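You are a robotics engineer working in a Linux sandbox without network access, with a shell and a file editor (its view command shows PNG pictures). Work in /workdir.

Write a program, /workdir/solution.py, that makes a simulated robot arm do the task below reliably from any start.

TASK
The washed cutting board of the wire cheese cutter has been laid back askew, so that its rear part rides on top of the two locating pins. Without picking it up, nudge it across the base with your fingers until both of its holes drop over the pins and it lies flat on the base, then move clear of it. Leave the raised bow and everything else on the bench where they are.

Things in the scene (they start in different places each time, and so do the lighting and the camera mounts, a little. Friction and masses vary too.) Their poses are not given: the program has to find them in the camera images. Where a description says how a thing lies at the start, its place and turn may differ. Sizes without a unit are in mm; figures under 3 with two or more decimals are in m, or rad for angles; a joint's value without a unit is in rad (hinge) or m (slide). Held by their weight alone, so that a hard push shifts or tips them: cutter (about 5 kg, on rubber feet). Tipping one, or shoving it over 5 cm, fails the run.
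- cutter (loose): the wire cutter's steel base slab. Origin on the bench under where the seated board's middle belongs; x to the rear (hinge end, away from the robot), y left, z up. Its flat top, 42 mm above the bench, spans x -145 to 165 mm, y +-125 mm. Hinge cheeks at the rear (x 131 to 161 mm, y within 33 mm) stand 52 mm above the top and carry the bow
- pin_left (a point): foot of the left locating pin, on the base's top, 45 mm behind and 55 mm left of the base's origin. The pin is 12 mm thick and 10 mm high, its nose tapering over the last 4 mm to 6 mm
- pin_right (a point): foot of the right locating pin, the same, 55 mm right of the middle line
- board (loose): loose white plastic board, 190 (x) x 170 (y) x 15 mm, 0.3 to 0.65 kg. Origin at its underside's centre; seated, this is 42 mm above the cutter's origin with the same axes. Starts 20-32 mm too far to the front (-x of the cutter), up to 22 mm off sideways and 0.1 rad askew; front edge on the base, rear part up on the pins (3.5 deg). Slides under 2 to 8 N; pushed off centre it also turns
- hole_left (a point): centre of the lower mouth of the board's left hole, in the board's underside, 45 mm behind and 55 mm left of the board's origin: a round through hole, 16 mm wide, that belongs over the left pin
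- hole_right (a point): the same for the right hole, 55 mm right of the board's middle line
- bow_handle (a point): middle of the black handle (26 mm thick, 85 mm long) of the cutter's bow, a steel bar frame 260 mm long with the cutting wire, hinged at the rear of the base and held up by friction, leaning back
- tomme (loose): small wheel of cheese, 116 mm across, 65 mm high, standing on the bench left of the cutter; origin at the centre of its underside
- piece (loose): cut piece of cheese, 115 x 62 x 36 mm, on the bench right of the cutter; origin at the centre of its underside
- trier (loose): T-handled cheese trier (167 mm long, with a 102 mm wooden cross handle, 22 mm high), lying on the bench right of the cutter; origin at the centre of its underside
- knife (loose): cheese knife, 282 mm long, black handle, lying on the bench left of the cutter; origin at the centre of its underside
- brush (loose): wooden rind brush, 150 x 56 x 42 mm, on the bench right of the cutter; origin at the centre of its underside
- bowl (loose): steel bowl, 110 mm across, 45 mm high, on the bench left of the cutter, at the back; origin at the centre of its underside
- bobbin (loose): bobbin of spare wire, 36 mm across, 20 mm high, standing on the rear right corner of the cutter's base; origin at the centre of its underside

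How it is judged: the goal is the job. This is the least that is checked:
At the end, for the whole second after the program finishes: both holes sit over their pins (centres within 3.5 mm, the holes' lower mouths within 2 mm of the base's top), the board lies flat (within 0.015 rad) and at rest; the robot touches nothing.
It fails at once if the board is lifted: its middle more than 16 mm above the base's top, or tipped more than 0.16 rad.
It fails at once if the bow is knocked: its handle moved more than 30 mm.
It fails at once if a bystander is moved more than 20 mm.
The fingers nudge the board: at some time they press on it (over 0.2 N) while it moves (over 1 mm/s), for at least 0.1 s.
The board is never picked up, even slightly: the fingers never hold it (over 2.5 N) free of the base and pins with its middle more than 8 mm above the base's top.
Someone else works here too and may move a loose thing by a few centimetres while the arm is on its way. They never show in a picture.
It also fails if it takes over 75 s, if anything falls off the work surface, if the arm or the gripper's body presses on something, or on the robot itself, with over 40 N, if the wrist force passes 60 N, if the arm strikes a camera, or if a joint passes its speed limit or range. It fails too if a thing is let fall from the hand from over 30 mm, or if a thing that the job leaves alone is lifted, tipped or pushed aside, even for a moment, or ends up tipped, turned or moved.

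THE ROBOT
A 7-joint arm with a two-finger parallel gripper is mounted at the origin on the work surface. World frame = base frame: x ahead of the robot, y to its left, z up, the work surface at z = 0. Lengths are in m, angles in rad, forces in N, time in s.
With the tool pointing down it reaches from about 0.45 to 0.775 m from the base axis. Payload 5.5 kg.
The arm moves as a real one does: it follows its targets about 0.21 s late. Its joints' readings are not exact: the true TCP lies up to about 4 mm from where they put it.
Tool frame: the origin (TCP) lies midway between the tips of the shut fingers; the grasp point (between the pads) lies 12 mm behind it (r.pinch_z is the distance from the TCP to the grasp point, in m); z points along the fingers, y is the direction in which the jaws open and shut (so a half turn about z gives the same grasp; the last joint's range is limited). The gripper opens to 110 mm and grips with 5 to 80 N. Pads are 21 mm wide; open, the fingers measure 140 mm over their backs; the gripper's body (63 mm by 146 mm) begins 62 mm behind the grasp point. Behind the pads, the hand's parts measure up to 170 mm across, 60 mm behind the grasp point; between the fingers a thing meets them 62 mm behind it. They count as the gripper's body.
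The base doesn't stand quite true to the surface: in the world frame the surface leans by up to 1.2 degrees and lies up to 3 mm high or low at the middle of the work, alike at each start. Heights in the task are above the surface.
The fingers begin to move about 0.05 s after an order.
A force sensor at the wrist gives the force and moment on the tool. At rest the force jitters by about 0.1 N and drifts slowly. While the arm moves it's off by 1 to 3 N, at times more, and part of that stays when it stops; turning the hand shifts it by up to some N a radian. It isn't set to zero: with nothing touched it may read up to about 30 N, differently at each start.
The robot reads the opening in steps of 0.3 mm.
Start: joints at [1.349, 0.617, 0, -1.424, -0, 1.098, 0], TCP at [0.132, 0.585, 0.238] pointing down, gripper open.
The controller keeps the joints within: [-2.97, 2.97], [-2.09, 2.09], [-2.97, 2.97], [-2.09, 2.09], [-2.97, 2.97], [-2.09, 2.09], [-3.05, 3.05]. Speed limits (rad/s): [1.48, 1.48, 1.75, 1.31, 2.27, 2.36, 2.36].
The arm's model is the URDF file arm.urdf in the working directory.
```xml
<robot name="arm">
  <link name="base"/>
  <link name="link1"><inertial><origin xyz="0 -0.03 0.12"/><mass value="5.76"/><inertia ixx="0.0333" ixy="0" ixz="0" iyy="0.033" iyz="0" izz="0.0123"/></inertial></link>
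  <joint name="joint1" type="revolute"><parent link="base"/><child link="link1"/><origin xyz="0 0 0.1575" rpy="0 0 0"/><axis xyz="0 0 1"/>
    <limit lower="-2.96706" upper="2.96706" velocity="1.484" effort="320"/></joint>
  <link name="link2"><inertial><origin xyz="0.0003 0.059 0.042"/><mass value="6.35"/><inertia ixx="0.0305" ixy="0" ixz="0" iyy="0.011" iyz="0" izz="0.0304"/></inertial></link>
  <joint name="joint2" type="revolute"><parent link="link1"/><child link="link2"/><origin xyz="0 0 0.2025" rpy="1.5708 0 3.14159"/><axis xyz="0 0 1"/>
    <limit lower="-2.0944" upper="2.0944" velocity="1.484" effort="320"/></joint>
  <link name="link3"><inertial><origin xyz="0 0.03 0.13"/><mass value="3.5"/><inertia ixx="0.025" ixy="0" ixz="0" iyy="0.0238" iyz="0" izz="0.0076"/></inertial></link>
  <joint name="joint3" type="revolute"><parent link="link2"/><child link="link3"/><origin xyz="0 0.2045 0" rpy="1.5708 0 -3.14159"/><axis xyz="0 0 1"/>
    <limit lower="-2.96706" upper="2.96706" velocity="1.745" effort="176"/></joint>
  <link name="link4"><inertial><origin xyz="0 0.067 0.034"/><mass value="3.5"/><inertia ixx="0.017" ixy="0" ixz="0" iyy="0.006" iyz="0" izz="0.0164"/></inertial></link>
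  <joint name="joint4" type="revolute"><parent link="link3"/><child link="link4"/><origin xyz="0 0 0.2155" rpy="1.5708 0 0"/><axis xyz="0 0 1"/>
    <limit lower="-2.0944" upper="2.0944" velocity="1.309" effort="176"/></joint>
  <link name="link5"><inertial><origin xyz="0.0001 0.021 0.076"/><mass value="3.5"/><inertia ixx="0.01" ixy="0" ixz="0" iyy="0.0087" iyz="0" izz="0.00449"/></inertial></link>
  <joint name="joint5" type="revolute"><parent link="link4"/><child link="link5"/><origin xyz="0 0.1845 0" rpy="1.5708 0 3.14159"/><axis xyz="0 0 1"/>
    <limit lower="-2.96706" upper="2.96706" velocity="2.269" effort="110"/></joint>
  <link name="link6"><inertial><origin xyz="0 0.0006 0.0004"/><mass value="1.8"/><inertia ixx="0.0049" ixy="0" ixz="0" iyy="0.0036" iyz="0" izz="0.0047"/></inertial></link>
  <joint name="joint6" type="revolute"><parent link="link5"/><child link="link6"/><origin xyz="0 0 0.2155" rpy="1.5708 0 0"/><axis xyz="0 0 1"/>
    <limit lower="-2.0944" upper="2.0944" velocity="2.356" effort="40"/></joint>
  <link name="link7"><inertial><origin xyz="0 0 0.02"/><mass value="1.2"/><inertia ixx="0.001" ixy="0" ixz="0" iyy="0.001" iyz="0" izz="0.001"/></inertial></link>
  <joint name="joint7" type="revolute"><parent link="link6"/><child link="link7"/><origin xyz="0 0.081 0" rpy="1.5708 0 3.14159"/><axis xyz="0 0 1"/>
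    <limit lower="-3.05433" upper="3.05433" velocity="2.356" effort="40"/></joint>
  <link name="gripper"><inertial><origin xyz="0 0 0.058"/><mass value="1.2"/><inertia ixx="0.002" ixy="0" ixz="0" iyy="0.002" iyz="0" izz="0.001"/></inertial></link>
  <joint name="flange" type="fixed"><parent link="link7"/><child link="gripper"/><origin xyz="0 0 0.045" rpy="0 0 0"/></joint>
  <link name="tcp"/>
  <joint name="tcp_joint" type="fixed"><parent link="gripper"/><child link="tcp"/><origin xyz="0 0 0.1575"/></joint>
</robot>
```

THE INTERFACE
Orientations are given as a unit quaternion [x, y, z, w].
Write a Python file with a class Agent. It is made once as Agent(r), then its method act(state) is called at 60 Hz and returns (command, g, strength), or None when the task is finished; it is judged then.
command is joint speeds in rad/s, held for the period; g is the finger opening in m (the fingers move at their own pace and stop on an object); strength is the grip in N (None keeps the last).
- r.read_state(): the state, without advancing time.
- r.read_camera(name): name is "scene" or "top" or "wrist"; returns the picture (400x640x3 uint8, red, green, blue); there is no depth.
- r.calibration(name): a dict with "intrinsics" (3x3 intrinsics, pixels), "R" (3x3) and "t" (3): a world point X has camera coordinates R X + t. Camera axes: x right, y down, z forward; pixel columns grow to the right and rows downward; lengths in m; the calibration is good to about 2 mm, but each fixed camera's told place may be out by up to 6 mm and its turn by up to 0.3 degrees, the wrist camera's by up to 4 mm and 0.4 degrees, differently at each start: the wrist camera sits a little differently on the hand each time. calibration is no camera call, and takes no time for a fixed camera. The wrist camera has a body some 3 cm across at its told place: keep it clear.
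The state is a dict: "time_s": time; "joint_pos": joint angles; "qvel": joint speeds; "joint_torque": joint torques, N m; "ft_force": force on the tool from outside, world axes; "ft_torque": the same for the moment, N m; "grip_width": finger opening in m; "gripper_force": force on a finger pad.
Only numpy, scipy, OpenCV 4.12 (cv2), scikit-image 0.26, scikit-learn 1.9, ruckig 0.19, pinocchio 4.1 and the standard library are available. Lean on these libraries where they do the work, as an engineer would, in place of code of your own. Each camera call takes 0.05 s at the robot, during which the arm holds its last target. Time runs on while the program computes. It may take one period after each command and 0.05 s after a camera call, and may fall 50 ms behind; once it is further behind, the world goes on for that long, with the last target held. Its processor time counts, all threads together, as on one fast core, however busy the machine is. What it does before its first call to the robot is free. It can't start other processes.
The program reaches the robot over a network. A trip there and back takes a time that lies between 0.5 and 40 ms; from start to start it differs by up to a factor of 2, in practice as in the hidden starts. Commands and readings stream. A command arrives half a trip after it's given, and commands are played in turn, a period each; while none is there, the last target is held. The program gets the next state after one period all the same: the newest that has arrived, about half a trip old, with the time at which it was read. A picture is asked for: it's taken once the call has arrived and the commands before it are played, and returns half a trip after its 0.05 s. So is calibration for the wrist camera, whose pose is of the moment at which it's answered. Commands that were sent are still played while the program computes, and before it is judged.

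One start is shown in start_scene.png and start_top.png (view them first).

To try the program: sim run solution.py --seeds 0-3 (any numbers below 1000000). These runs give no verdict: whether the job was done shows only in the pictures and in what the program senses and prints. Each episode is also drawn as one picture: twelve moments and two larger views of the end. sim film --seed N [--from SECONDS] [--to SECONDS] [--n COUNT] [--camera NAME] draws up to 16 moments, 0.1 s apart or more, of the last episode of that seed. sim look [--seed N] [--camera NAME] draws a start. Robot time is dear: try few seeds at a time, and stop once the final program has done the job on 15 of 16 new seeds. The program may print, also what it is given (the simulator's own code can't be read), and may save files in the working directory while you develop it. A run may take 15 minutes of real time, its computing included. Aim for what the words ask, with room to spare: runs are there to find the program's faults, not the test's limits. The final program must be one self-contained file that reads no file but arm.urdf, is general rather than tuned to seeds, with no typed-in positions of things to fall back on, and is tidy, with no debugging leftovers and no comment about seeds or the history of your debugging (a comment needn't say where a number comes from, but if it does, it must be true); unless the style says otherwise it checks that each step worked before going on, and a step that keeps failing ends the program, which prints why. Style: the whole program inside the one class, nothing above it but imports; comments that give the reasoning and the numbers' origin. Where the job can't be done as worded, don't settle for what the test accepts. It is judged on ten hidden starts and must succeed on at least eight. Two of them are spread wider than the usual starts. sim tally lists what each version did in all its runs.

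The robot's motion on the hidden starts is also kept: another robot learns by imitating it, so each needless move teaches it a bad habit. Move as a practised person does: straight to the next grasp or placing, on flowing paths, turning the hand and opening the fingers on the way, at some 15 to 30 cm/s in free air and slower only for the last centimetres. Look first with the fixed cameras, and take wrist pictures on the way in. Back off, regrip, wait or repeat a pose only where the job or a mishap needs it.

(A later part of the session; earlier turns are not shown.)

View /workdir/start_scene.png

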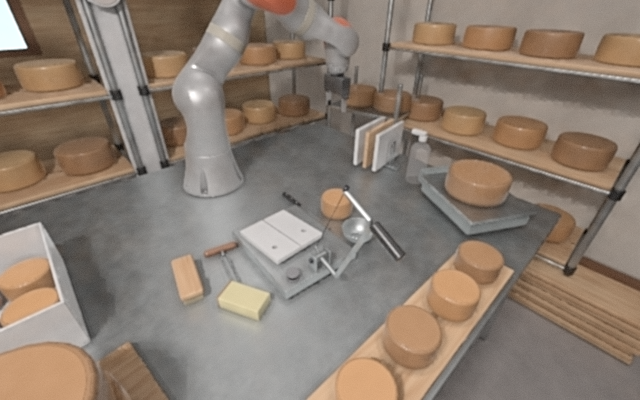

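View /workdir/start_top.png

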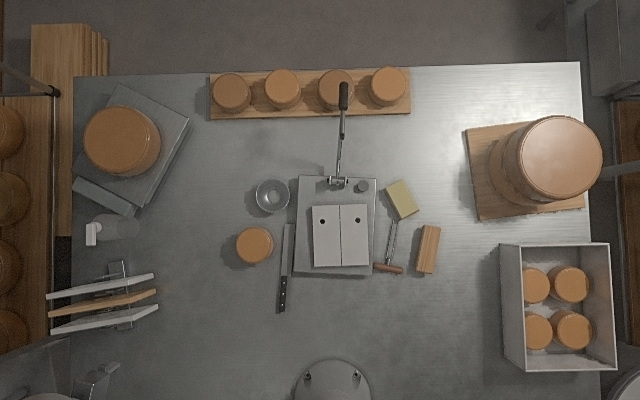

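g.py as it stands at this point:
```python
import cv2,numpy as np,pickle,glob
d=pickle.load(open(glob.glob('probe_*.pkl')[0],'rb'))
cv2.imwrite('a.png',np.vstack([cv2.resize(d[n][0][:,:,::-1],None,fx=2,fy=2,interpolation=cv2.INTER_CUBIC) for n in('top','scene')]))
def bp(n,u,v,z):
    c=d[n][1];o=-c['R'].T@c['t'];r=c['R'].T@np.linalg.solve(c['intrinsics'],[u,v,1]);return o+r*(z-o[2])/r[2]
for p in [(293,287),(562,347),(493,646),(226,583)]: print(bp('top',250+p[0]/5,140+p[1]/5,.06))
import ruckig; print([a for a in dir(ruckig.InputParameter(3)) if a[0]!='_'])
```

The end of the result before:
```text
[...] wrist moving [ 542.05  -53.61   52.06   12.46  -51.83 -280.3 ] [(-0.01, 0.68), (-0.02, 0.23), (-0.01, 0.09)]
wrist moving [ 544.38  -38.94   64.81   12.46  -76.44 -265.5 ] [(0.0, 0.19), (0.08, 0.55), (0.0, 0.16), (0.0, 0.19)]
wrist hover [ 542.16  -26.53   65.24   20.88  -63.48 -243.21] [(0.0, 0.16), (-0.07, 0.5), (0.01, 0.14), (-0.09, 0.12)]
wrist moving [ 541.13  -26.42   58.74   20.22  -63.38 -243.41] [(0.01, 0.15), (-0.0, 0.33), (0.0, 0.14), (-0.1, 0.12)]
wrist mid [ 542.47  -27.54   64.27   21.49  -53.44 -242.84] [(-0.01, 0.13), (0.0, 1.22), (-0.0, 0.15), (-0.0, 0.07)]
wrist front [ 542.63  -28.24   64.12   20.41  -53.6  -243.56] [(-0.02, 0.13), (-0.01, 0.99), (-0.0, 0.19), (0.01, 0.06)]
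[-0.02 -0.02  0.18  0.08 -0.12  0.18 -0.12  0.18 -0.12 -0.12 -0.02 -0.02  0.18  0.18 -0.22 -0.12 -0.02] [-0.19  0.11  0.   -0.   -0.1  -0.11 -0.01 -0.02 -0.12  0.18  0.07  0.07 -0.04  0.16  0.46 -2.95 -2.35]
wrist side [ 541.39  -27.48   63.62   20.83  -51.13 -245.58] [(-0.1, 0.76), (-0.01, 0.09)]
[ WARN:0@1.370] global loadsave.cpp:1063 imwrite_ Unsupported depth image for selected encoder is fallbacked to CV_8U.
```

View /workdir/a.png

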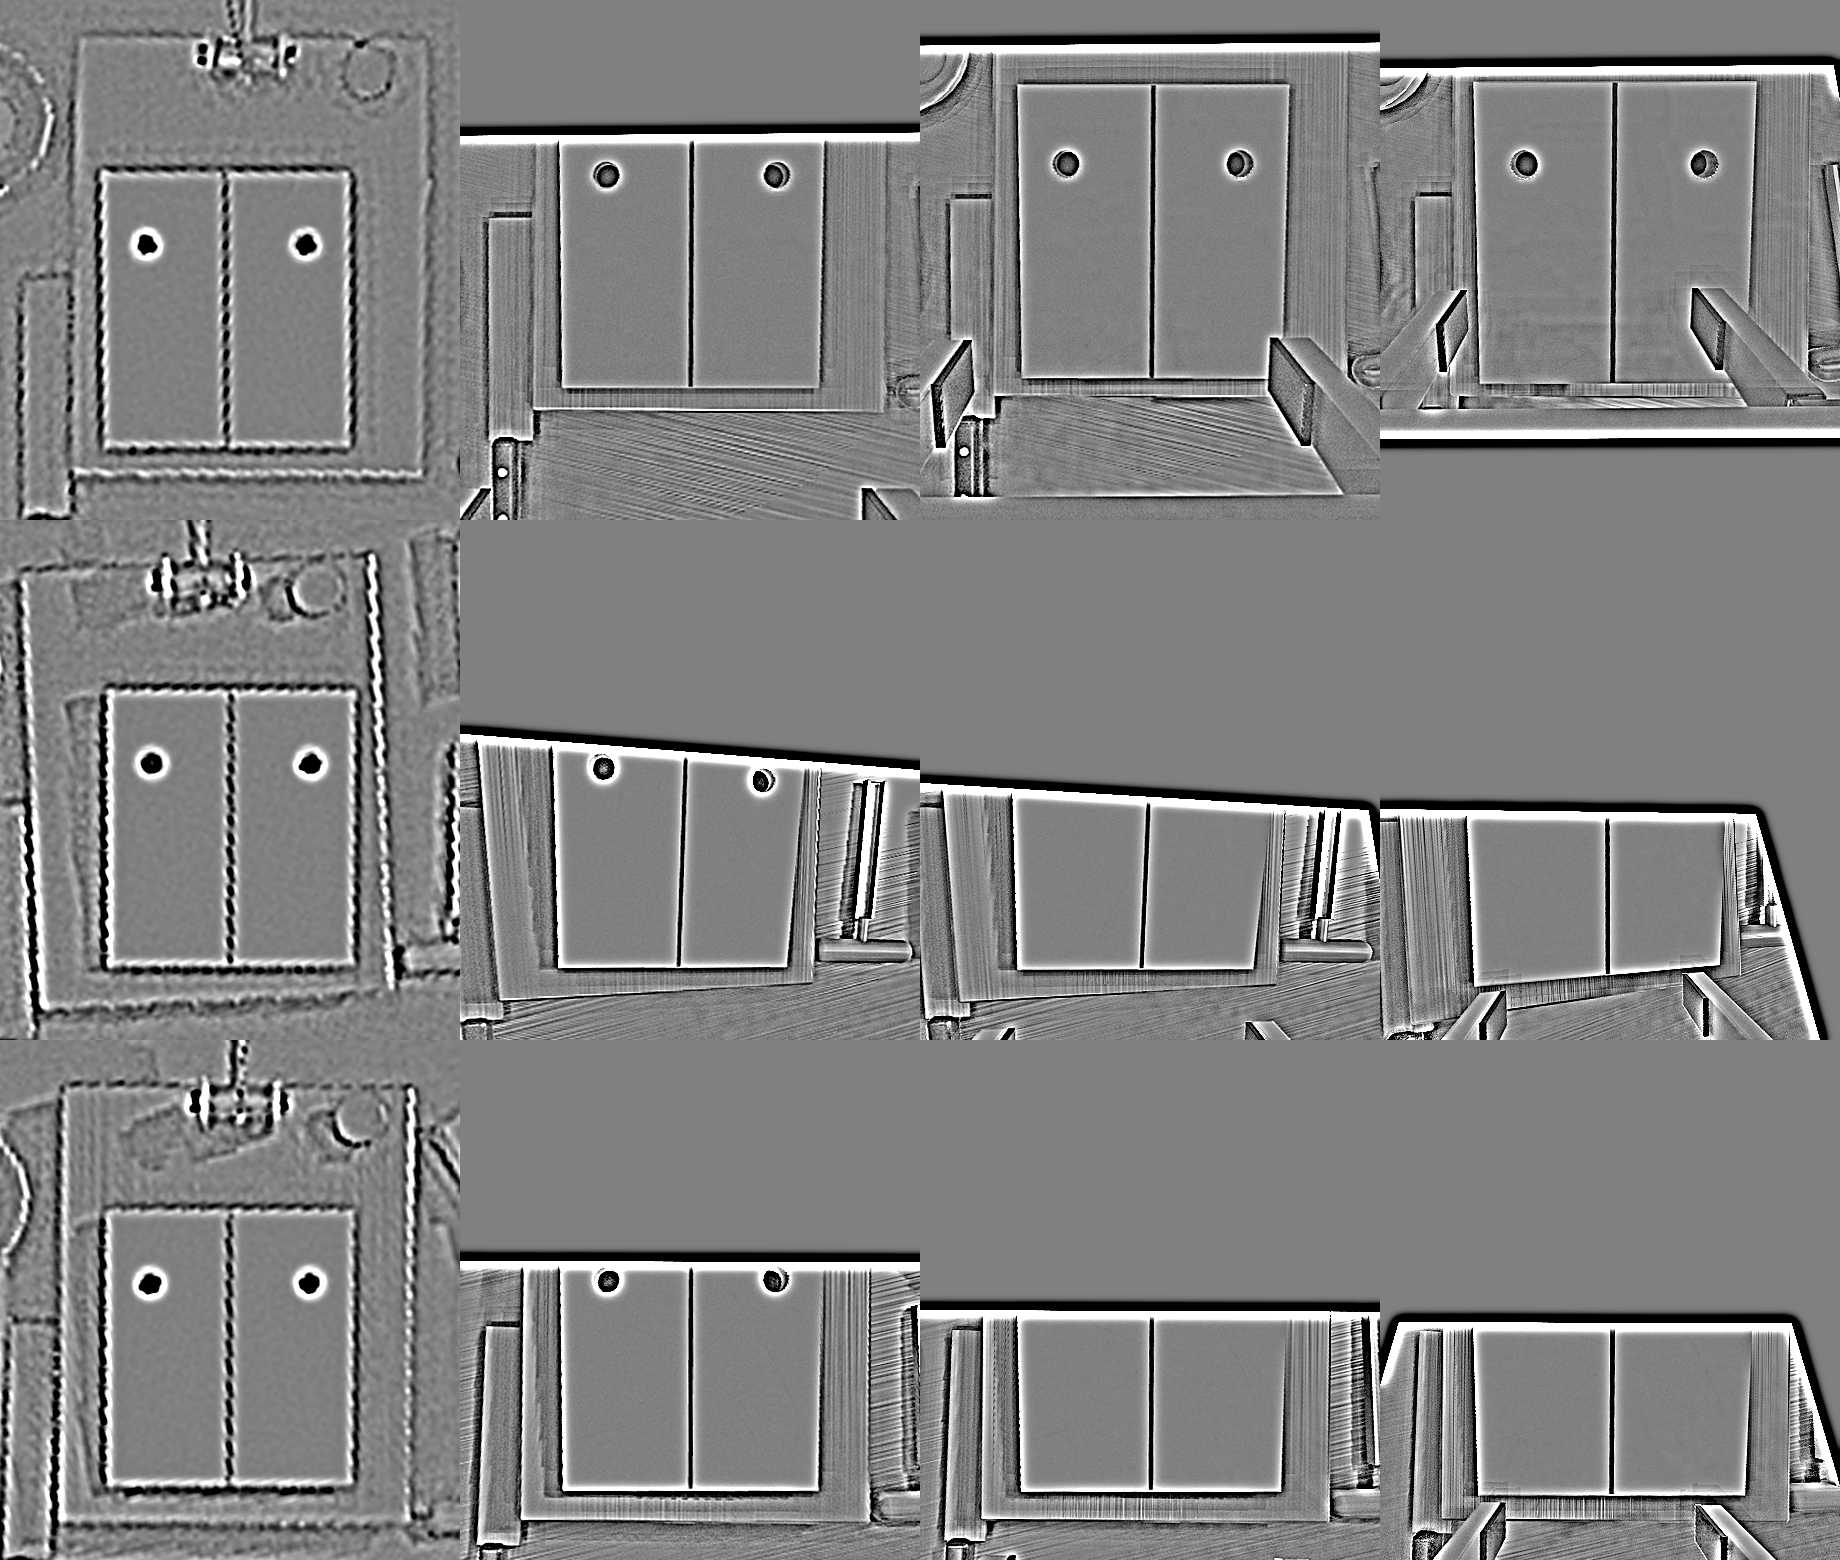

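```bash
cd /workdir; cat > solution.py <<'E'
from collections import deque
from types import SimpleNamespace

import cv2
import numpy as np
import pinocchio as pin
import ruckig
from scipy.interpolate import BPoly
from scipy.ndimage import gaussian_filter1d
from scipy.optimize import least_squares


class Agent:
    """Seats the cheese cutter's board on its two pins by nudging its edges.

    Seeing. The pins are hidden under the board, so their place follows from the outline of
    the base. Board and base are measured in the same pictures, which cancels the errors of
    the camera mounts and of the joint readings.

    Pushing. Two open fingers on the front edge steer the board like a barrow whose axle is
    the line of the pins: they set its turn and its front edge freely, but can shift it only
    a little sideways at the pins. A larger offset there is first taken out by one nudge on
    a side edge with the fingers shut.

    Frames. A pose is (x, y, z, roll, pitch, yaw), in m and rad. The board's frame lies at
    the middle of its lower front edge, which stays on the base as the rear drops. The "seat"
    is where that frame belongs. The hand's pose is that of the TCP; with all angles zero the
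    fingers point down, the jaws open along y and the wrist camera is on the +x side.
    """

    DT = 1 / 60

    # Sizes from the task, with x counted from the board's front edge.
    BOARD_LENGTH, BOARD_HALF, BOARD_THICK = 0.190, 0.085, 0.015
    HOLE_X, HOLE_Y, HOLE_RADIUS = 0.140, 0.055, 0.008
    BASE_FRONT, BASE_REAR, BASE_HALF, BASE_HEIGHT = -0.050, 0.260, 0.125, 0.042
    RIDING_PITCH = -0.061       # 3.5 deg, rear up on the pins
    FINGER_HALF = 0.0105        # half a pad's width
    FINGER_THICK = 0.015        # (140 mm over the backs - 110 mm opening) / 2
    OPEN = 0.110
    GROOVE_WIDTH = 0.0025       # the wire's dark groove down the board, as the pictures show it

    # The arm, from its URDF. The elbow's limit keeps the wrist 0.412 m from the shoulder.
    SHOULDER = np.array([0, 0, 0.36])
    WRIST_TO_TCP = 0.2835
    MIN_WRIST_REACH = 0.430

    TIP_HEIGHT = 0.007          # mid-edge, leaving room for the wrist camera's 4 mm either way
    STANDOFF = 0.010            # gap at which the fingers come down beside an edge
    FREE_SPEED, LANDING_SPEED, SIDE_SPEED, FRONT_SPEED = 0.30, 0.08, 0.04, 0.03
    FORCE_LIMIT = 16.0          # the board slides under 8 N and the sensor errs by about 3 N
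    MAX_NUDGES = 6

    class Failure(Exception):
        """A step can't be completed; the text says why."""

    def __init__(self, r):
        cv2.setNumThreads(1)
        self.r = r
        self.model = pin.buildModelFromUrdf("arm.urdf")
        self.data = self.model.createData()
        self.tcp = self.model.getFrameId("tcp")
        self.outline = self._board_outline()

        self.state = r.read_state()
        self.history = deque([self.state], maxlen=30)
        self.q = np.array(self.state["joint_pos"])          # commanded joints
        self.hand = self._pose(self._hand_frame(self.q))    # commanded hand pose
        self.opening = self.OPEN
        # The arm is still at rest, so the told camera pose and the joints belong together.
        self.wrist = r.calibration("wrist")
        self.camera_from_hand = self._extrinsics(self.wrist) @ self._hand_frame(self.q)

        self.board = self.board_cov = None   # the board's pose in the world, its covariance
        self.seat = None                     # the seat's frame in the world
        self.votes = 0.0                     # evidence for the base's place under the board
        self.view = None                     # the latest wrist picture
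        self.script = self._job()

    def act(self, state):
        self.state = state
        self.history.append(state)
        try:
            self.hand = next(self.script)
        except StopIteration:
            return None
        except self.Failure as why:
            print(f"Stopped: {why}")
            return None
        return self._joint_speeds(self.hand), self.opening, 30.0

    # ------------------------------------------------------------------ the job

    def _job(self):
        """Yields one hand pose per period."""
        self._survey()
        away = None     # the direction that frees the fingers from the edge last touched
        for _ in range(self.MAX_NUDGES):
            side = self._choose_edge()
            landed = yield from self._approach(side, away)
            away = self.seat[:3, 1] * side if side else -self.seat[:3, 0]
            if landed:
                yield from self._nudge(side)
            if self._seated():
                break
        yield from self._withdraw(away)
        self._look(pushed=True)
        x, y, _, _, pitch, yaw = self._offset()
        report = f"{x * 1e3:.1f}, {y * 1e3:.1f} mm off, turned {yaw:.3f}, tipped {pitch:.3f} rad"
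        if not self._seated():
            raise self.Failure(f"the board has not dropped over its pins ({report})")
        print(f"The board is seated ({report}).")

    def _offset(self):
        """The board's pose relative to its seat."""
        return self._pose(np.linalg.inv(self.seat) @ self._frame(self.board))

    def _seated(self):
        # Caught on even the foot of a pin's taper, the board is tipped 6 / 140 = 0.043 rad.
        x, y, _, _, pitch, yaw = self._offset()
        return abs(pitch) < 0.02 and np.hypot(x, y + self.HOLE_X * yaw) < 0.006

    def _miss_at_pins(self):
        """How far the board's middle line passes to the left of the middle of the pins."""
        x, y, _, _, _, yaw = self._offset()
        return y + (self.HOLE_X - x) * np.tan(yaw)

    def _choose_edge(self):
        """The edge to push next: 0 front, +1 left, -1 right.

        A push from the front is stable while its line, through the board's middle 95 mm
        ahead, passes between the fingers at +-60 mm: a slope of 0.63. Half of that is used.
        """
        miss, run = self._miss_at_pins(), -self._offset()[0]
        return 0 if abs(miss) < 0.32 * run else int(np.sign(miss))

    def _side_contact(self, side):
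        """Where along a side edge to push, so that the nudge also straightens the board.

        Quasi-static pushing: a finger that sticks at (a, b) from the centre of friction turns
        the board by a / (a^2 + b^2 + c^2) per metre, c (about 80 mm) being the spread of its
        supports. Levers up to 40 mm keep the hand well ahead of the bow.
        """
        x, _, _, _, _, yaw = self._offset()
        lever = np.linspace(-0.04, 0.04, 41)
        contact = self.BOARD_LENGTH / 2 + lever
        rate = lever / (lever**2 + self.BOARD_HALF**2 + 0.08**2)
        travel = -side * abs(self._miss_at_pins()) / (1 + (self.HOLE_X - x - contact) * rate)
        return contact[np.argmin(abs(yaw + rate * travel))]

    def _landing(self, side, along):
        """The hand's pose just off the edge to be pushed, square to that edge."""
        x, y, _, _, _, yaw = self._offset()
        footprint = self.seat @ self._planar(x, y, yaw)
        if side:
            spot = along, side * (self.BOARD_HALF + self.FINGER_THICK + self.STANDOFF)
        else:
            spot = -self.FINGER_HALF - self.STANDOFF, 0
        pose = self._pose(footprint @ self._planar(*spot, 0))
        pose[4] = self._pitch_to_reach(pose)
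        # A pitched finger's corner hangs below the TCP, and the side edges rise to the rear.
        pose[2] += self.TIP_HEIGHT + self.FINGER_HALF * np.sin(pose[4]) + 0.002 * abs(side)
        return pose

    def _approach(self, side, away):
        """Sweeps to the edge, looking on the way in. Returns whether the fingers got there."""
        along = self._side_contact(side)
        start, goal = self.hand, self._landing(side, along)
        opening = 0.0 if side else self.OPEN
        if away is None:
            # Stay high over the bench and bow outward where the chord passes near the robot.
            middle = (start + goal) / 2
            middle[:2] *= max(1, 0.47 / np.hypot(*middle[:2]))
            middle[2] = start[2]
            points = [start, middle, self._shift(goal, 0.20), self._shift(goal, 0.10), goal]
            looks = [0.17, 0.09, 0.035]
        else:
            # Leave the edge before rising, so as not to drag it up, and hop over the corner.
            points = [start, self._shift(start, 0.01, 0.015 * away),
                      self._shift(start, 0.09, 0.005 * away),
                      self._shift(goal, 0.05), self._shift(goal, 0.06), goal]
            looks = [0.035]
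        # The fingers may move once above the board's raised rear (27 mm over the base).
        clear = goal[2] + 0.025
        rest_force = self._force()
        wanted, easing, correction = np.zeros((3, 6))
        for pose, left in self._curve(points, landing=0.03):
            if self._measured_hand()[2] > clear:
                self.opening = opening
            if looks and left < looks[0]:
                looks.pop(0)
                self._look(pushed=away is not None)
                wanted = self._landing(side, along) - goal
                rest_force = self._force()
            # New measurements are eased in. The last 30 mm wait for them, and for the fingers.
            for _ in range(180):
                easing += 0.2 * (wanted - easing)
                correction += 0.2 * (easing - correction)
                yield pose + correction
                aimed = np.linalg.norm((wanted - correction)[:3]) < 0.005
                if left > 0.03 or (aimed and abs(self.state["grip_width"] - opening) < 0.03):
                    break
                self.opening = opening
            else:
                raise self.Failure("the fingers don't reach the opening ordered")
            if left < 0.03 and self._force()[2] - rest_force[2] > self.FORCE_LIMIT / 2:
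                yield self._measured_hand()
                return False
        return True

    def _nudge(self, side):
        """One slow stroke, its end point corrected by a picture every centimetre or so."""
        self._look(pushed=True)
        before, rest_force = self._offset(), self._force()
        top_speed = self.SIDE_SPEED if side else self.FRONT_SPEED
        target = self._stroke_end(side, self.STANDOFF, self.hand)
        speed = unseen = 0.0
        checks = 0
        for _ in range(round(8 / self.DT)):
            if np.linalg.norm(self._force() - rest_force) > self.FORCE_LIMIT:
                yield self._measured_hand()
                break
            left = np.linalg.norm((target - self.hand)[:3])
            speed = min(top_speed, speed + 0.2 * self.DT, np.sqrt(2 * 0.08 * left))
            step = min(left, speed * self.DT)
            unseen += step
            yield self.hand + (target - self.hand) * (step / left if left > step else 1)

            arrived = left < 1e-4 and self._hand_speed() < 0.004
            if arrived or (unseen > 0.011 and left > 0.002):
                unseen = 0.0
                self._look(pushed=True)
                # Once the board moves, the fingers are on it, whatever the calibration says.
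                touching = np.linalg.norm((self._offset() - before)[[0, 1, 5]] * [1, 1, 0.1]) > 0.001
                gap = 0.0 if touching else max(self._gap(side), 0.001)
                target = self._stroke_end(side, gap, self._pose(self.view.hand))
                checks += arrived
                close = np.linalg.norm((target - self.hand)[:2]) < 0.0005
                if self._seated() or checks == 3 or (
                        arrived and (close or (side and self._choose_edge() != side))):
                    return
        self._look(pushed=True)

    def _gap(self, side):
        """Nominal distance from the fingers to the edge in the latest picture."""
        x, y, _ = (np.linalg.inv(self._frame(self.board)) @ self.view.hand)[:3, 3]
        return abs(y) - self.BOARD_HALF - self.FINGER_THICK if side else -x - self.FINGER_HALF

    def _stroke_end(self, side, gap, hand):
        """The hand's pose at the end of the stroke, from its pose `hand`, `gap` off the edge."""
        x, y, _, _, _, yaw = self._offset()
        hx, hy = (np.linalg.inv(self.seat) @ np.r_[hand[:3], 1])[:2]
        turn = hand[5] - self._pose(self.seat)[5]
        if side:
            end = self._planar(hx, hy - side * gap - self._miss_at_pins(), turn)
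        else:
            # The hand keeps its place on the board while the board goes to its seat. With
            # both fingers on the edge, only the camera's 0.4 deg can remain of their angle.
            hx, hy = (np.linalg.inv(self._planar(x, y, yaw)) @ [hx, hy, 0, 1])[:2]
            end = self._planar(hx + gap + 0.001, hy, np.clip(turn - yaw, -0.008, 0.008))
        pose = self._pose(self.seat @ end)
        pose[4] = self.hand[4]
        pose[2] += self.TIP_HEIGHT + self.FINGER_HALF * np.sin(pose[4]) + 0.002 * abs(side)
        return pose

    def _withdraw(self, away):
        start = self.hand
        points = [start, self._shift(start, 0.005, 0.02 * away),
                  self._shift(start, 0.11, 0.015 * away)]
        for pose, _ in self._curve(points):
            yield pose

    # ------------------------------------------------------------------ motion

    def _curve(self, points, landing=0.0):
        """Yields (pose, distance left) along a Bezier curve, its last `landing` m slowly."""
        curve = BPoly(np.array(points)[:, None], [0, 1])
        u = np.linspace(0, 1, 400)
        arc = np.r_[0, np.cumsum(np.linalg.norm(np.diff(curve(u)[:, :3], axis=0), axis=1))]
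        stages = [(arc[-1], 0.0, self.FREE_SPEED)]
        if landing:
            stages = [(arc[-1] - landing, 0.98 * self.LANDING_SPEED, self.FREE_SPEED),
                      (arc[-1], 0.0, self.LANDING_SPEED)]
        timer = ruckig.Ruckig(1, self.DT)
        now, out = ruckig.InputParameter(1), ruckig.OutputParameter(1)
        now.current_position, now.max_acceleration, now.max_jerk = [0.0], [0.5], [4.0]
        for end, end_speed, top_speed in stages:
            now.target_position, now.target_velocity = [end], [end_speed]
            now.max_velocity = [top_speed]
            working = True
            while working:
                working = timer.update(now, out) == ruckig.Result.Working
                out.pass_to_input(now)
                done = out.new_position[0]
                yield curve(np.interp(done, arc, u)), arc[-1] - done

    def _pitch_to_reach(self, pose):
        """Near the robot the elbow can't fold enough: the least outward lean that spares it."""
        pitch = np.linspace(0, 0.6, 31)
        lean = np.c_[np.outer(np.sin(pitch), [np.cos(pose[5]), np.sin(pose[5])]), np.cos(pitch)]
        reach = np.linalg.norm(pose[:3] + self.WRIST_TO_TCP * lean - self.SHOULDER, axis=1)
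        return np.interp(self.MIN_WRIST_REACH, np.maximum.accumulate(reach), pitch)

    def _joint_speeds(self, pose):
        """One Newton step of inverse kinematics per period; joint 3 rests, so the elbow stays up."""
        goal = self._frame(np.r_[pose[:4], max(pose[4], self._pitch_to_reach(pose)), pose[5]])
        now = self._hand_frame(self.q)
        error = np.r_[goal[:3, 3] - now[:3, 3], pin.log3(goal[:3, :3] @ now[:3, :3].T)]
        jacobian = pin.computeFrameJacobian(
            self.model, self.data, self.q, self.tcp, pin.LOCAL_WORLD_ALIGNED)
        jacobian[:, 2] = 0
        speeds = np.linalg.lstsq(jacobian, error, rcond=1e-3)[0] / self.DT
        speeds /= max(1, np.max(abs(speeds) / (0.8 * self.model.velocityLimit)))
        limit = self.model.upperPositionLimit - 0.015
        q = np.clip(self.q + speeds * self.DT, -limit, limit)
        speeds, self.q = (q - self.q) / self.DT, q
        return speeds

    def _hand_frame(self, q):
        pin.framesForwardKinematics(self.model, self.data, np.asarray(q))
        return self.data.oMf[self.tcp].homogeneous @ np.diag([-1.0, 1, -1, 1])

    def _measured_hand(self):
        return self._pose(self._hand_frame(self.state["joint_pos"]))

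    def _hand_speed(self):
        old, new = self.history[max(-4, -len(self.history))], self.history[-1]
        moved = (self._hand_frame(new["joint_pos"]) - self._hand_frame(old["joint_pos"]))[:3, 3]
        return np.linalg.norm(moved) / max(new["time_s"] - old["time_s"], self.DT)

    def _force(self):
        return np.mean([state["ft_force"] for state in list(self.history)[-3:]], axis=0)

    # ------------------------------------------------------------------ seeing

    def _survey(self):
        """Finds board and base in the top camera, anywhere in the arm's reach ahead of it."""
        for _ in range(3):
            view = self._picture("top")
            self.board = np.array([0.5, 0, self.BASE_HEIGHT, 0, self.RIDING_PITCH, 0])
            self._loosen_board()
            self._search_board(view, reach=(0.28, 0.42), turn=0.8)
            if self._fit_board(view):
                self._find_base(view)
                # The wrist camera has errors of its own, and it is the one the hand goes by.
                self.board[2:5] = self.BASE_HEIGHT, 0, self.RIDING_PITCH
                self._loosen_board()
                return
        raise self.Failure("the top camera doesn't show the board")

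    def _loosen_board(self):
        """Height and lean known only to within the bench's and the calibration's tolerances."""
        self.board_cov = np.diag(np.square([0.02, 0.02, 0.005, 0.015, 0.015, 0.1]))

    def _look(self, pushed):
        """Updates board and seat from a wrist picture.

        Until the fingers reach it, the board keeps its place on the base, and all pictures
        vote on that place. From then on it is the base that keeps its place in the world.
        """
        board, cov = self.board, self.board_cov
        for attempt in range(3):
            view = self._picture("wrist")
            # Height and lean carry over between pictures, but for timing and joint errors;
            # the pitch is left free where the holes may have reached the pins.
            drift = [0.02, 0.02, 0.0005 + 0.01 * view.speed, 0.002, 0.03 if pushed else 0.003, 0.1]
            self.board, self.board_cov = board.copy(), cov + np.diag(np.square(drift))
            near = pushed and not attempt
            self._search_board(view, *(((0.028, 0.028), 0.09) if near else ((0.08, 0.08), 0.3)))
            if self._fit_board(view):
                break
        else:
            raise self.Failure("the wrist camera has lost the board")
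        if pushed:
            self._track_base(view)
        else:
            # A jump beyond the cameras' disagreement: someone has moved things, so the
            # earlier pictures count for less.
            if np.linalg.norm((self.board - board)[:2]) > (0.008 if self.view else 0.02):
                self.votes *= 0.3
            self._find_base(view)
        self.view = view

    def _picture(self, name):
        """A picture with its camera's pose and the mask of what the hand doesn't hide."""
        colour = self.r.read_camera(name).astype(np.float32)
        view = SimpleNamespace(colour=colour, mask=np.zeros(colour.shape[:2], np.uint8))
        view.log = cv2.log(cv2.cvtColor(colour, cv2.COLOR_RGB2GRAY) + 20)
        view.mask[3:-3, 3:-3] = 1
        if name != "wrist":
            told = self.r.calibration(name)
            view.K, view.extrinsics = told["intrinsics"], self._extrinsics(told)
            return view

        # The exposure is at the start of the call's 0.05 s, and the arm moves on meanwhile.
        self.state = self.r.read_state()
        self.history.append(self.state)
        times = [state["time_s"] for state in self.history]
        joints = np.transpose([state["joint_pos"] for state in self.history])
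        view.hand = self._hand_frame([np.interp(times[-1] - 0.05, times, q) for q in joints])
        view.speed = self._hand_speed()
        view.K = self.wrist["intrinsics"]
        view.extrinsics = self.camera_from_hand @ np.linalg.inv(view.hand)

        # The two fingers and the gripper's body, 5 mm oversize for the camera's mounting error.
        inner = self.state["grip_width"] / 2 - 0.005
        across = np.array([inner, inner + self.FINGER_THICK + 0.01])
        half = self.FINGER_HALF + 0.005
        for xs, ys, zs in [((-half, half), across, (0, 0.075)),
                           ((-half, half), -across, (0, 0.075)),
                           ((-0.035, 0.035), (-0.09, 0.09), (0.07, 0.09))]:
            corners = np.array([(x, y, z) for x in xs for y in ys for z in zs])
            hull = cv2.convexHull(self._project(view, view.hand, corners).astype(np.int32))
            cv2.fillConvexPoly(view.mask, hull, 0)
        return view

    def _search_board(self, view, reach, turn):
        """Coarse place and turn of the board: its plan, matched over the rectified picture."""
        cell = 0.004
        x, y = np.meshgrid(np.arange(-28, 29) * cell, np.arange(-26, 27) * cell, indexing="ij")
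        middle = self.BOARD_LENGTH / 2
        inside = np.minimum.reduce([
            middle - abs(x), self.BOARD_HALF - abs(y),
            np.hypot(x + middle - self.HOLE_X, abs(y) - self.HOLE_Y) - self.HOLE_RADIUS])
        plan = np.clip(inside / cell + 0.5, 0, 1).astype(np.float32)
        plan[y == 0] *= 1 - self.GROOVE_WIDTH / cell
        plan = np.pad(plan - cv2.GaussianBlur(plan, (0, 0), 1.5), ((7, 7), (9, 9)))
        radius = len(plan) // 2

        centre = self._frame(self.board) @ [middle, 0, self.BOARD_THICK, 1]
        plane = self._frame([*centre[:3], 0, 0, self.board[5]])
        nx, ny = (round(extent / cell) for extent in reach)
        xs, ys = (np.arange(-n - radius, n + radius + 1) * cell for n in (nx, ny))
        smooth = cv2.GaussianBlur(view.log, (0, 0), 0.35 * cell / self._pixel_size(view, plane))
        flat = self._rectify(view, smooth, plane, xs, ys)
        seen = self._rectify(view, view.mask, plane, xs, ys).astype(np.float32)
        local = cv2.GaussianBlur(flat * seen, (0, 0), 1.5) / (
            cv2.GaussianBlur(seen, (0, 0), 1.5) + 1e-6)
        # Saturating the contrast keeps glare on the steel from outweighing the board's shape.
        detail = np.tanh((flat - local) / 0.08) * seen

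        matches = []
        for angle in np.arange(-turn, turn + 0.015, 0.03):
            spin = cv2.getRotationMatrix2D((radius, radius), np.degrees(angle), 1)
            scores = cv2.matchTemplate(detail, cv2.warpAffine(plan, spin, plan.shape), cv2.TM_CCORR)
            _, score, _, (column, row) = cv2.minMaxLoc(scores)
            matches.append((score, (row - nx) * cell, (column - ny) * cell, angle))
        move = plane @ self._planar(*max(matches)[1:]) @ np.linalg.inv(plane)
        self.board = self._pose(move @ self._frame(self.board))

    def _board_outline(self):
        """Points on the rims and the groove of the board's top, with normals leaving the plastic."""
        length, half = self.BOARD_LENGTH, self.BOARD_HALF
        rows = []
        for x in np.linspace(0.006, length - 0.006, 40):
            rows += [(x, half, 0, 1, 0), (x, -half, 0, -1, 0), (x, 0, 0, 1, 1)]
        for side in (1, -1):
            for y in side * np.linspace(0.007, half - 0.006, 16):
                rows += [(0, y, -1, 0, 0), (length, y, 1, 0, 0)]
            for angle in np.arange(12) * np.pi / 6:
                c, s = np.cos(angle), np.sin(angle)
                rows.append((self.HOLE_X - self.HOLE_RADIUS * c,
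                             side * self.HOLE_Y - self.HOLE_RADIUS * s, c, s, 0))
        rows = np.array(rows)
        return (np.insert(rows[:, :2], 2, self.BOARD_THICK, axis=1),
                np.insert(rows[:, 2:4], 2, 0, axis=1), rows[:, 4] > 0)

    def _board_edges(self, view, pose, window):
        """Outline points, the pixels where they show within `window` m, and the normals there."""
        points, normals, groove = self.outline
        frame = self._frame(pose)
        pixel = self._pixel_size(view, frame @ self._planar(self.BOARD_LENGTH / 3, 0, 0))
        step, margin = pixel / 4, 16
        count = round(max(window, 1.5 * pixel) / step) + margin
        offsets = np.arange(-count, count + 1) * step
        rays = self._project(view, frame, points[:, None] + offsets[:, None] * normals[:, None])
        rays = rays.astype(np.float32)
        # A rim is crisp only where the white wall below it is hidden, or thinner than half a pixel.
        sight = np.linalg.inv(view.extrinsics @ frame)[:3, 3] - points
        wall = self.BOARD_THICK * np.sum(sight * normals, axis=1) / sight[:, 2]
        use = cv2.remap(view.mask, rays, None, cv2.INTER_NEAREST).all(axis=1)
        use &= groove | (wall < pixel / 2)

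        # Steel in glare can be brighter than the board, so a rim is the first clear change
        # of colour, of either sign, on the way out of the plain plastic.
        profile = cv2.remap(view.colour, rays, None, cv2.INTER_LINEAR)
        change = np.linalg.norm(gaussian_filter1d(profile, 2.5, axis=1, order=1), axis=2)
        width = max(3.0, self.GROOVE_WIDTH / 2 / step)
        grey = profile[groove].sum(axis=2)
        change[groove] = width * gaussian_filter1d(grey - grey[:, :1], width, axis=1, order=2)
        before, here, after = (change[:, margin + i:i - margin] for i in (-1, 0, 1))
        strong = here.max(axis=1) * np.where(groove, 1, 0.5)
        peaks = (here > before) & (here >= after) & (here >= np.maximum(strong, 1.5)[:, None])
        rows = np.flatnonzero(use & peaks.any(axis=1))
        first = peaks[rows].argmax(axis=1)
        a, b, c = before[rows, first], here[rows, first], after[rows, first]
        offset = offsets[first + margin] + step * (a - c) / (2 * (a - 2 * b + c))

        points, normals = points[rows], normals[rows]
        found = points + offset[:, None] * normals
        pixels = self._project(view, frame, found)
        tangent = self._project(view, frame, found + 1e-3 * np.cross(normals, [0, 0, 1])) - pixels
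        across = tangent[:, ::-1] * [1, -1] / np.linalg.norm(tangent, axis=1, keepdims=True)
        return points, pixels, across

    def _fit_board(self, view):
        """Refines the board's pose on its edges (a Kalman update). Returns whether they fit."""
        prior, weight = self.board, np.linalg.cholesky(np.linalg.inv(self.board_cov)).T
        pose = prior
        for window, tolerance in ((0.007, 3.0), (0.002, 0.5)):
            points, pixels, across = self._board_edges(view, pose, window)
            if len(points) < 25:
                return False

            def misfit(p):
                return np.sum((self._project(view, self._frame(p), points) - pixels) * across, axis=1)

            def cost(p):
                # Cauchy loss on the edges alone, so that shadows and glints are ignored.
                e = misfit(p) / tolerance
                return np.r_[tolerance * np.sign(e) * np.sqrt(np.log1p(e * e)), weight @ (p - prior)]

            fit = least_squares(cost, pose, x_scale="jac", ftol=1e-4, max_nfev=20)
            pose = fit.x
        if np.mean(abs(misfit(pose)) < 0.7) < 0.65:
            return False
        self.board, self.board_cov = pose, np.linalg.inv(fit.jac.T @ fit.jac)
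        return True

    def _find_base(self, view):
        """Places the seat under the untouched board, by the votes of all pictures so far."""
        footprint = self._frame(self.board) @ self._frame([0, 0, 0, 0, -self.RIDING_PITCH, 0])
        # Centred on the middle of the task's 20 to 32 mm, and well beyond all its ranges.
        guess = footprint @ self._planar(0.026, 0, 0)
        shifts, turns = np.arange(-90, 91) * 0.0005, np.arange(-40, 41) * 0.004
        self.votes = self.votes + self._base_votes(view, guess, shifts, turns)
        self.seat = guess @ self._planar(*self._winner(self.votes, shifts, turns))

    def _track_base(self, view):
        """Keeps the seat true to the current picture, as the joint errors change with the pose."""
        guess = self.seat @ self._frame([0, 0, self._offset()[2], 0, 0, 0])
        shifts, turns = np.arange(-24, 25) * 0.00025, np.arange(-8, 9) * 0.0015
        votes = self._base_votes(view, guess, shifts, turns)
        # The steel's brush marks run along its sides, so a far line must be the clearer one.
        votes -= 0.1 * ((shifts / 0.001)**2 + (turns[:, None] / 0.005)**2)
        self.seat = guess @ self._planar(*0.5 * self._winner(votes, shifts, turns))

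    def _base_votes(self, view, guess, shifts, turns):
        """Evidence for the base's rims if the seat is `guess` turned, then shifted along x or y.

        Steel on a steel bench shows as a faint step or a thin line of either sign. Averaging
        along each quarter of a rim lifts it out of the noise; the logarithm makes a faint
        line that runs the whole way count for more than a bold piece of knife or shadow.
        """
        front, rear, half = self.BASE_FRONT, self.BASE_REAR, self.BASE_HALF
        step = shifts[1] - shifts[0]
        width = max(0.0005, 0.6 * self._pixel_size(view, guess)) / step
        image = np.where(view.mask, view.log, np.float32("nan"))
        frames = [guess @ self._planar(0, 0, turn) for turn in turns]
        votes = np.zeros((2, len(turns), len(shifts)))
        for axis, rim in ((0, front), (0, rear), (1, half), (1, -half)):
            if axis == 0:
                grid = rim + shifts, np.linspace(-half + 0.005, half - 0.005, 64)
            else:
                grid = np.linspace(front + 0.005, rear - 0.005, 96), rim + shifts
            strips = np.array([self._rectify(view, image, f, *grid, np.nan) for f in frames])
            strips = strips if axis else strips.swapaxes(1, 2)
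            profile = strips.reshape(len(turns), -1, 16, len(shifts)).mean(axis=2)
            slope = gaussian_filter1d(profile, width, order=1, truncate=3) * width
            energy = np.hypot(slope, np.gradient(slope, axis=2) * width * 1.3)
            votes[axis] += np.log1p(np.nan_to_num(energy / 0.004, nan=1.0)).sum(axis=1)
        return votes

    @staticmethod
    def _winner(votes, shifts, turns):
        """The best-supported (x, y, turn)."""
        best = votes.max(axis=2).sum(axis=0).argmax()
        x, y = shifts[votes[:, best].argmax(axis=1)]
        c, s = np.cos(turns[best]), np.sin(turns[best])
        return np.array([c * x - s * y, s * x + c * y, turns[best]])

    # ------------------------------------------------------------------ geometry

    @staticmethod
    def _frame(pose):
        frame = np.eye(4)
        frame[:3, :3] = pin.rpy.rpyToMatrix(np.array(pose[3:], float))
        frame[:3, 3] = pose[:3]
        return frame

    @staticmethod
    def _pose(frame):
        return np.r_[frame[:3, 3], pin.rpy.matrixToRpy(frame[:3, :3].copy())]

    @classmethod
    def _planar(cls, x, y, yaw):
        return cls._frame([x, y, 0, 0, 0, yaw])

    @staticmethod
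    def _shift(pose, up, aside=(0, 0, 0)):
        return pose + np.r_[np.add(aside, [0, 0, up]), 0, 0, 0]

    @staticmethod
    def _extrinsics(calibration):
        return np.vstack([np.c_[calibration["R"], calibration["t"]], [0, 0, 0, 1]])

    @staticmethod
    def _project(view, frame, points):
        matrix = view.K @ (view.extrinsics @ frame)[:3]
        rays = points @ matrix[:, :3].T + matrix[:, 3]
        return rays[..., :2] / rays[..., 2:]

    @staticmethod
    def _pixel_size(view, frame):
        """Metres per pixel at the frame's origin."""
        return (view.extrinsics @ frame)[2, 3] / view.K[0, 0]

    @staticmethod
    def _rectify(view, image, frame, xs, ys, outside=0):
        """The image on an even grid in the frame's xy plane: a row per x, a column per y."""
        grid = [[0, xs[1] - xs[0], xs[0]], [ys[1] - ys[0], 0, ys[0]], [0, 0, 0], [0, 0, 1]]
        homography = view.K @ (view.extrinsics @ frame)[:3] @ grid
        return cv2.warpPerspective(image, homography, (len(ys), len(xs)), borderValue=outside,
                                   flags=cv2.INTER_LINEAR | cv2.WARP_INVERSE_MAP)
E
cat > off1.py <<'E'
import numpy as np,pickle,glob,time,cv2
from solution import Agent
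np.set_printoptions(precision=1,suppress=True,linewidth=170)
class R:
    def read_state(s):return s.st
    def read_camera(s,n):s.st=s.after;return s.p['img']
    def calibration(s,n):return [p for p in s.P if p['name']==n][0]['cal']
for f in sorted(glob.glob('data/p2*')):
    P,L,b=pickle.load(open(f,'rb'));r=R();r.P=P;r.st=r.after=L[0][0];a=Agent(r);r.p=P[0]
    t=time.process_time();a._survey();print('top',a.board*1e3,a._offset()*1e3,time.process_time()-t)
    T=np.array([l[0]['time_s'] for l in L]);Q=np.array([l[0]['joint_pos'] for l in L])
    for p in P[4:]:
        if p['name']!='wrist':continue
        a.history.clear();a.history.extend(l[0] for l in L if l[0]['time_s']<=p['t'][0]);r.p=p
        r.after=dict(time_s=p['t'][1],joint_pos=np.array([np.interp(p['t'][1],T,q) for q in Q.T]),grip_width=p['w'])
        t=time.process_time();v0=a.votes
        try:a._look(p['tag'] in('front','side'))
        except a.Failure as e:print(e);continue
        dt=time.process_time()-t
        w=a._winner(a.votes-v0,np.arange(-90, 91) * 0.0005, np.arange(-40, 41) * 0.004)
        print(p['tag'],a.board*1e3,a._offset()*1e3,'single',a._pose(np.linalg.inv(a._planar(.026,0,0)@a._planar(*w)))[[0,1,5]]*1e3,round(dt,3))
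d=pickle.load(open(glob.glob('probe_*.pkl')[0],'rb'))
M=[d[n][1]['intrinsics']@np.c_[d[n][1]['R'],d[n][1]['t']] for n in('top','scene')]
for n,u,v in[('bowtip',(715,263),(675,383)),('rack',(232,630),(712,228)),('rack2',(228,567),(752,250))]:
    X=cv2.triangulatePoints(*M,np.array(u)/2.,np.array(v)/2.).ravel();print(n,X[:3]/X[3]*1e3)
E
OMP_NUM_THREADS=1 python3 off1.py
```

```text
top [364.6 127.7  42.    0.  -61.  234.8] [-26.5  12.8  -0.3  -4.  -57.9   8. ] 0.11111665199999998
moving [363.8 117.1  43.8  13.8 -60.3 223.6] [-29.5  12.2   0.   -0.  -61.   12. ] single [-45.   11.1  -4. ] 0.068
hover [363.8 119.   44.   16.3 -61.5 225. ] [-29.5  11.4   0.   -0.  -61.    4. ] single [-29.5  35.4   4. ] 0.068
moving [364.8 119.3  43.5  17.6 -61.3 225.4] [-29.5  11.4   0.    0.  -61.    4. ] single [-29.   36.1  -4. ] 0.064
mid [363.7 118.6  43.7  16.8 -62.1 224.9] [-29.   35.6   0.    0.  -61.   -4. ] single [-42.   36.8 -12. ] 0.063
front [364.  118.1  44.1  16.9 -61.3 225.4] [-28.7  34.1   0.    0.  -60.2  -5.7] single [ 19.3  40.9 160. ] 0.018
side [365.7 117.6  44.1  16.8 -71.6 236.2] [-27.2  33.3  -0.   -0.  -70.4   5.9] single [ 19.3  40.9 160. ] 0.017
top [ 434.1  -23.9   42.     0.   -61.  -250.5] [-22.5 -11.9  -1.3  -0.2 -60.1 -44. ] 0.08202900099999999
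moving [ 420.7  -28.    42.    13.1  -58.7 -262.2] [-25.5 -10.8   0.    0.  -61.  -48. ] single [-47.   29.4   4. ] 0.058
hover [ 421.   -26.3   41.7   13.4  -57.  -262.6] [-25.5 -10.8   0.    0.  -61.  -48. ] single [-44.5  36.    0. ] 0.061
moving [ 420.7  -26.3   40.8   13.2  -56.6 -262.5] [-25.5 -10.8   0.    0.  -61.  -48. ] single [-44.5  35.5   0. ] 0.059
mid [ 421.1  -26.6   41.6   13.6  -57.  -262.8] [-26.  -10.8   0.    0.  -61.  -48. ] single [-44.   34.2  -8. ] 0.062
front [ 421.3  -26.7   41.7   13.5  -53.4 -263.1] [-25.8 -10.8   0.   -0.1 -57.4 -47.6] single [ 19.3  40.9 160. ] 0.017
side [ 420.3  -26.4   41.8   13.1  -53.6 -261.6] [-26.8 -10.3  -0.   -0.5 -57.6 -46.1] single [ 19.3  40.9 160. ] 0.015
top [ 460.9   -0.5   42.     0.   -61.  -237.4] [-20.    3.2  -3.1  -0.5 -58.9  12. ] 0.08564253299999991
moving [ 451.    -5.7   43.4   17.4  -53.6 -244.2] [-21.5   2.2  -0.   -0.  -61.   12. ] single [-47.   39.4   4. ] 0.059
hover [ 451.    -3.6   44.2   22.4  -56.  -242.6] [-24.    2.3   0.    0.  -61.    8. ] single [-44.5  37.3 -12. ] 0.063
moving [ 451.    -3.7   44.1   21.3  -58.7 -243.6] [-45.   37.3   0.    0.  -61.  -12. ] single [-44.5  36.2  -8. ] 0.058
mid [ 451.2   -4.6   44.1   21.5  -56.3 -243.1] [-44.5  36.7   0.    0.  -61.   -8. ] single [-44.  34.   0.] 0.059
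front [ 451.4   -5.2   44.1   20.6  -54.2 -243.4] [-43.2  34.1   0.   -0.9 -58.9  -4.6] single [ 19.3  40.9 160. ] 0.017
side [ 451.    -4.4   44.    20.2  -51.  -245.3] [-43.9  36.2   0.   -1.2 -55.8  -2.9] single [ 19.3  40.9 160. ] 0.015
bowtip [795.4 -95.2 333.6]
rack [326.6 543.6 214.9]
rack2 [408.8 572.1 181.7]
```

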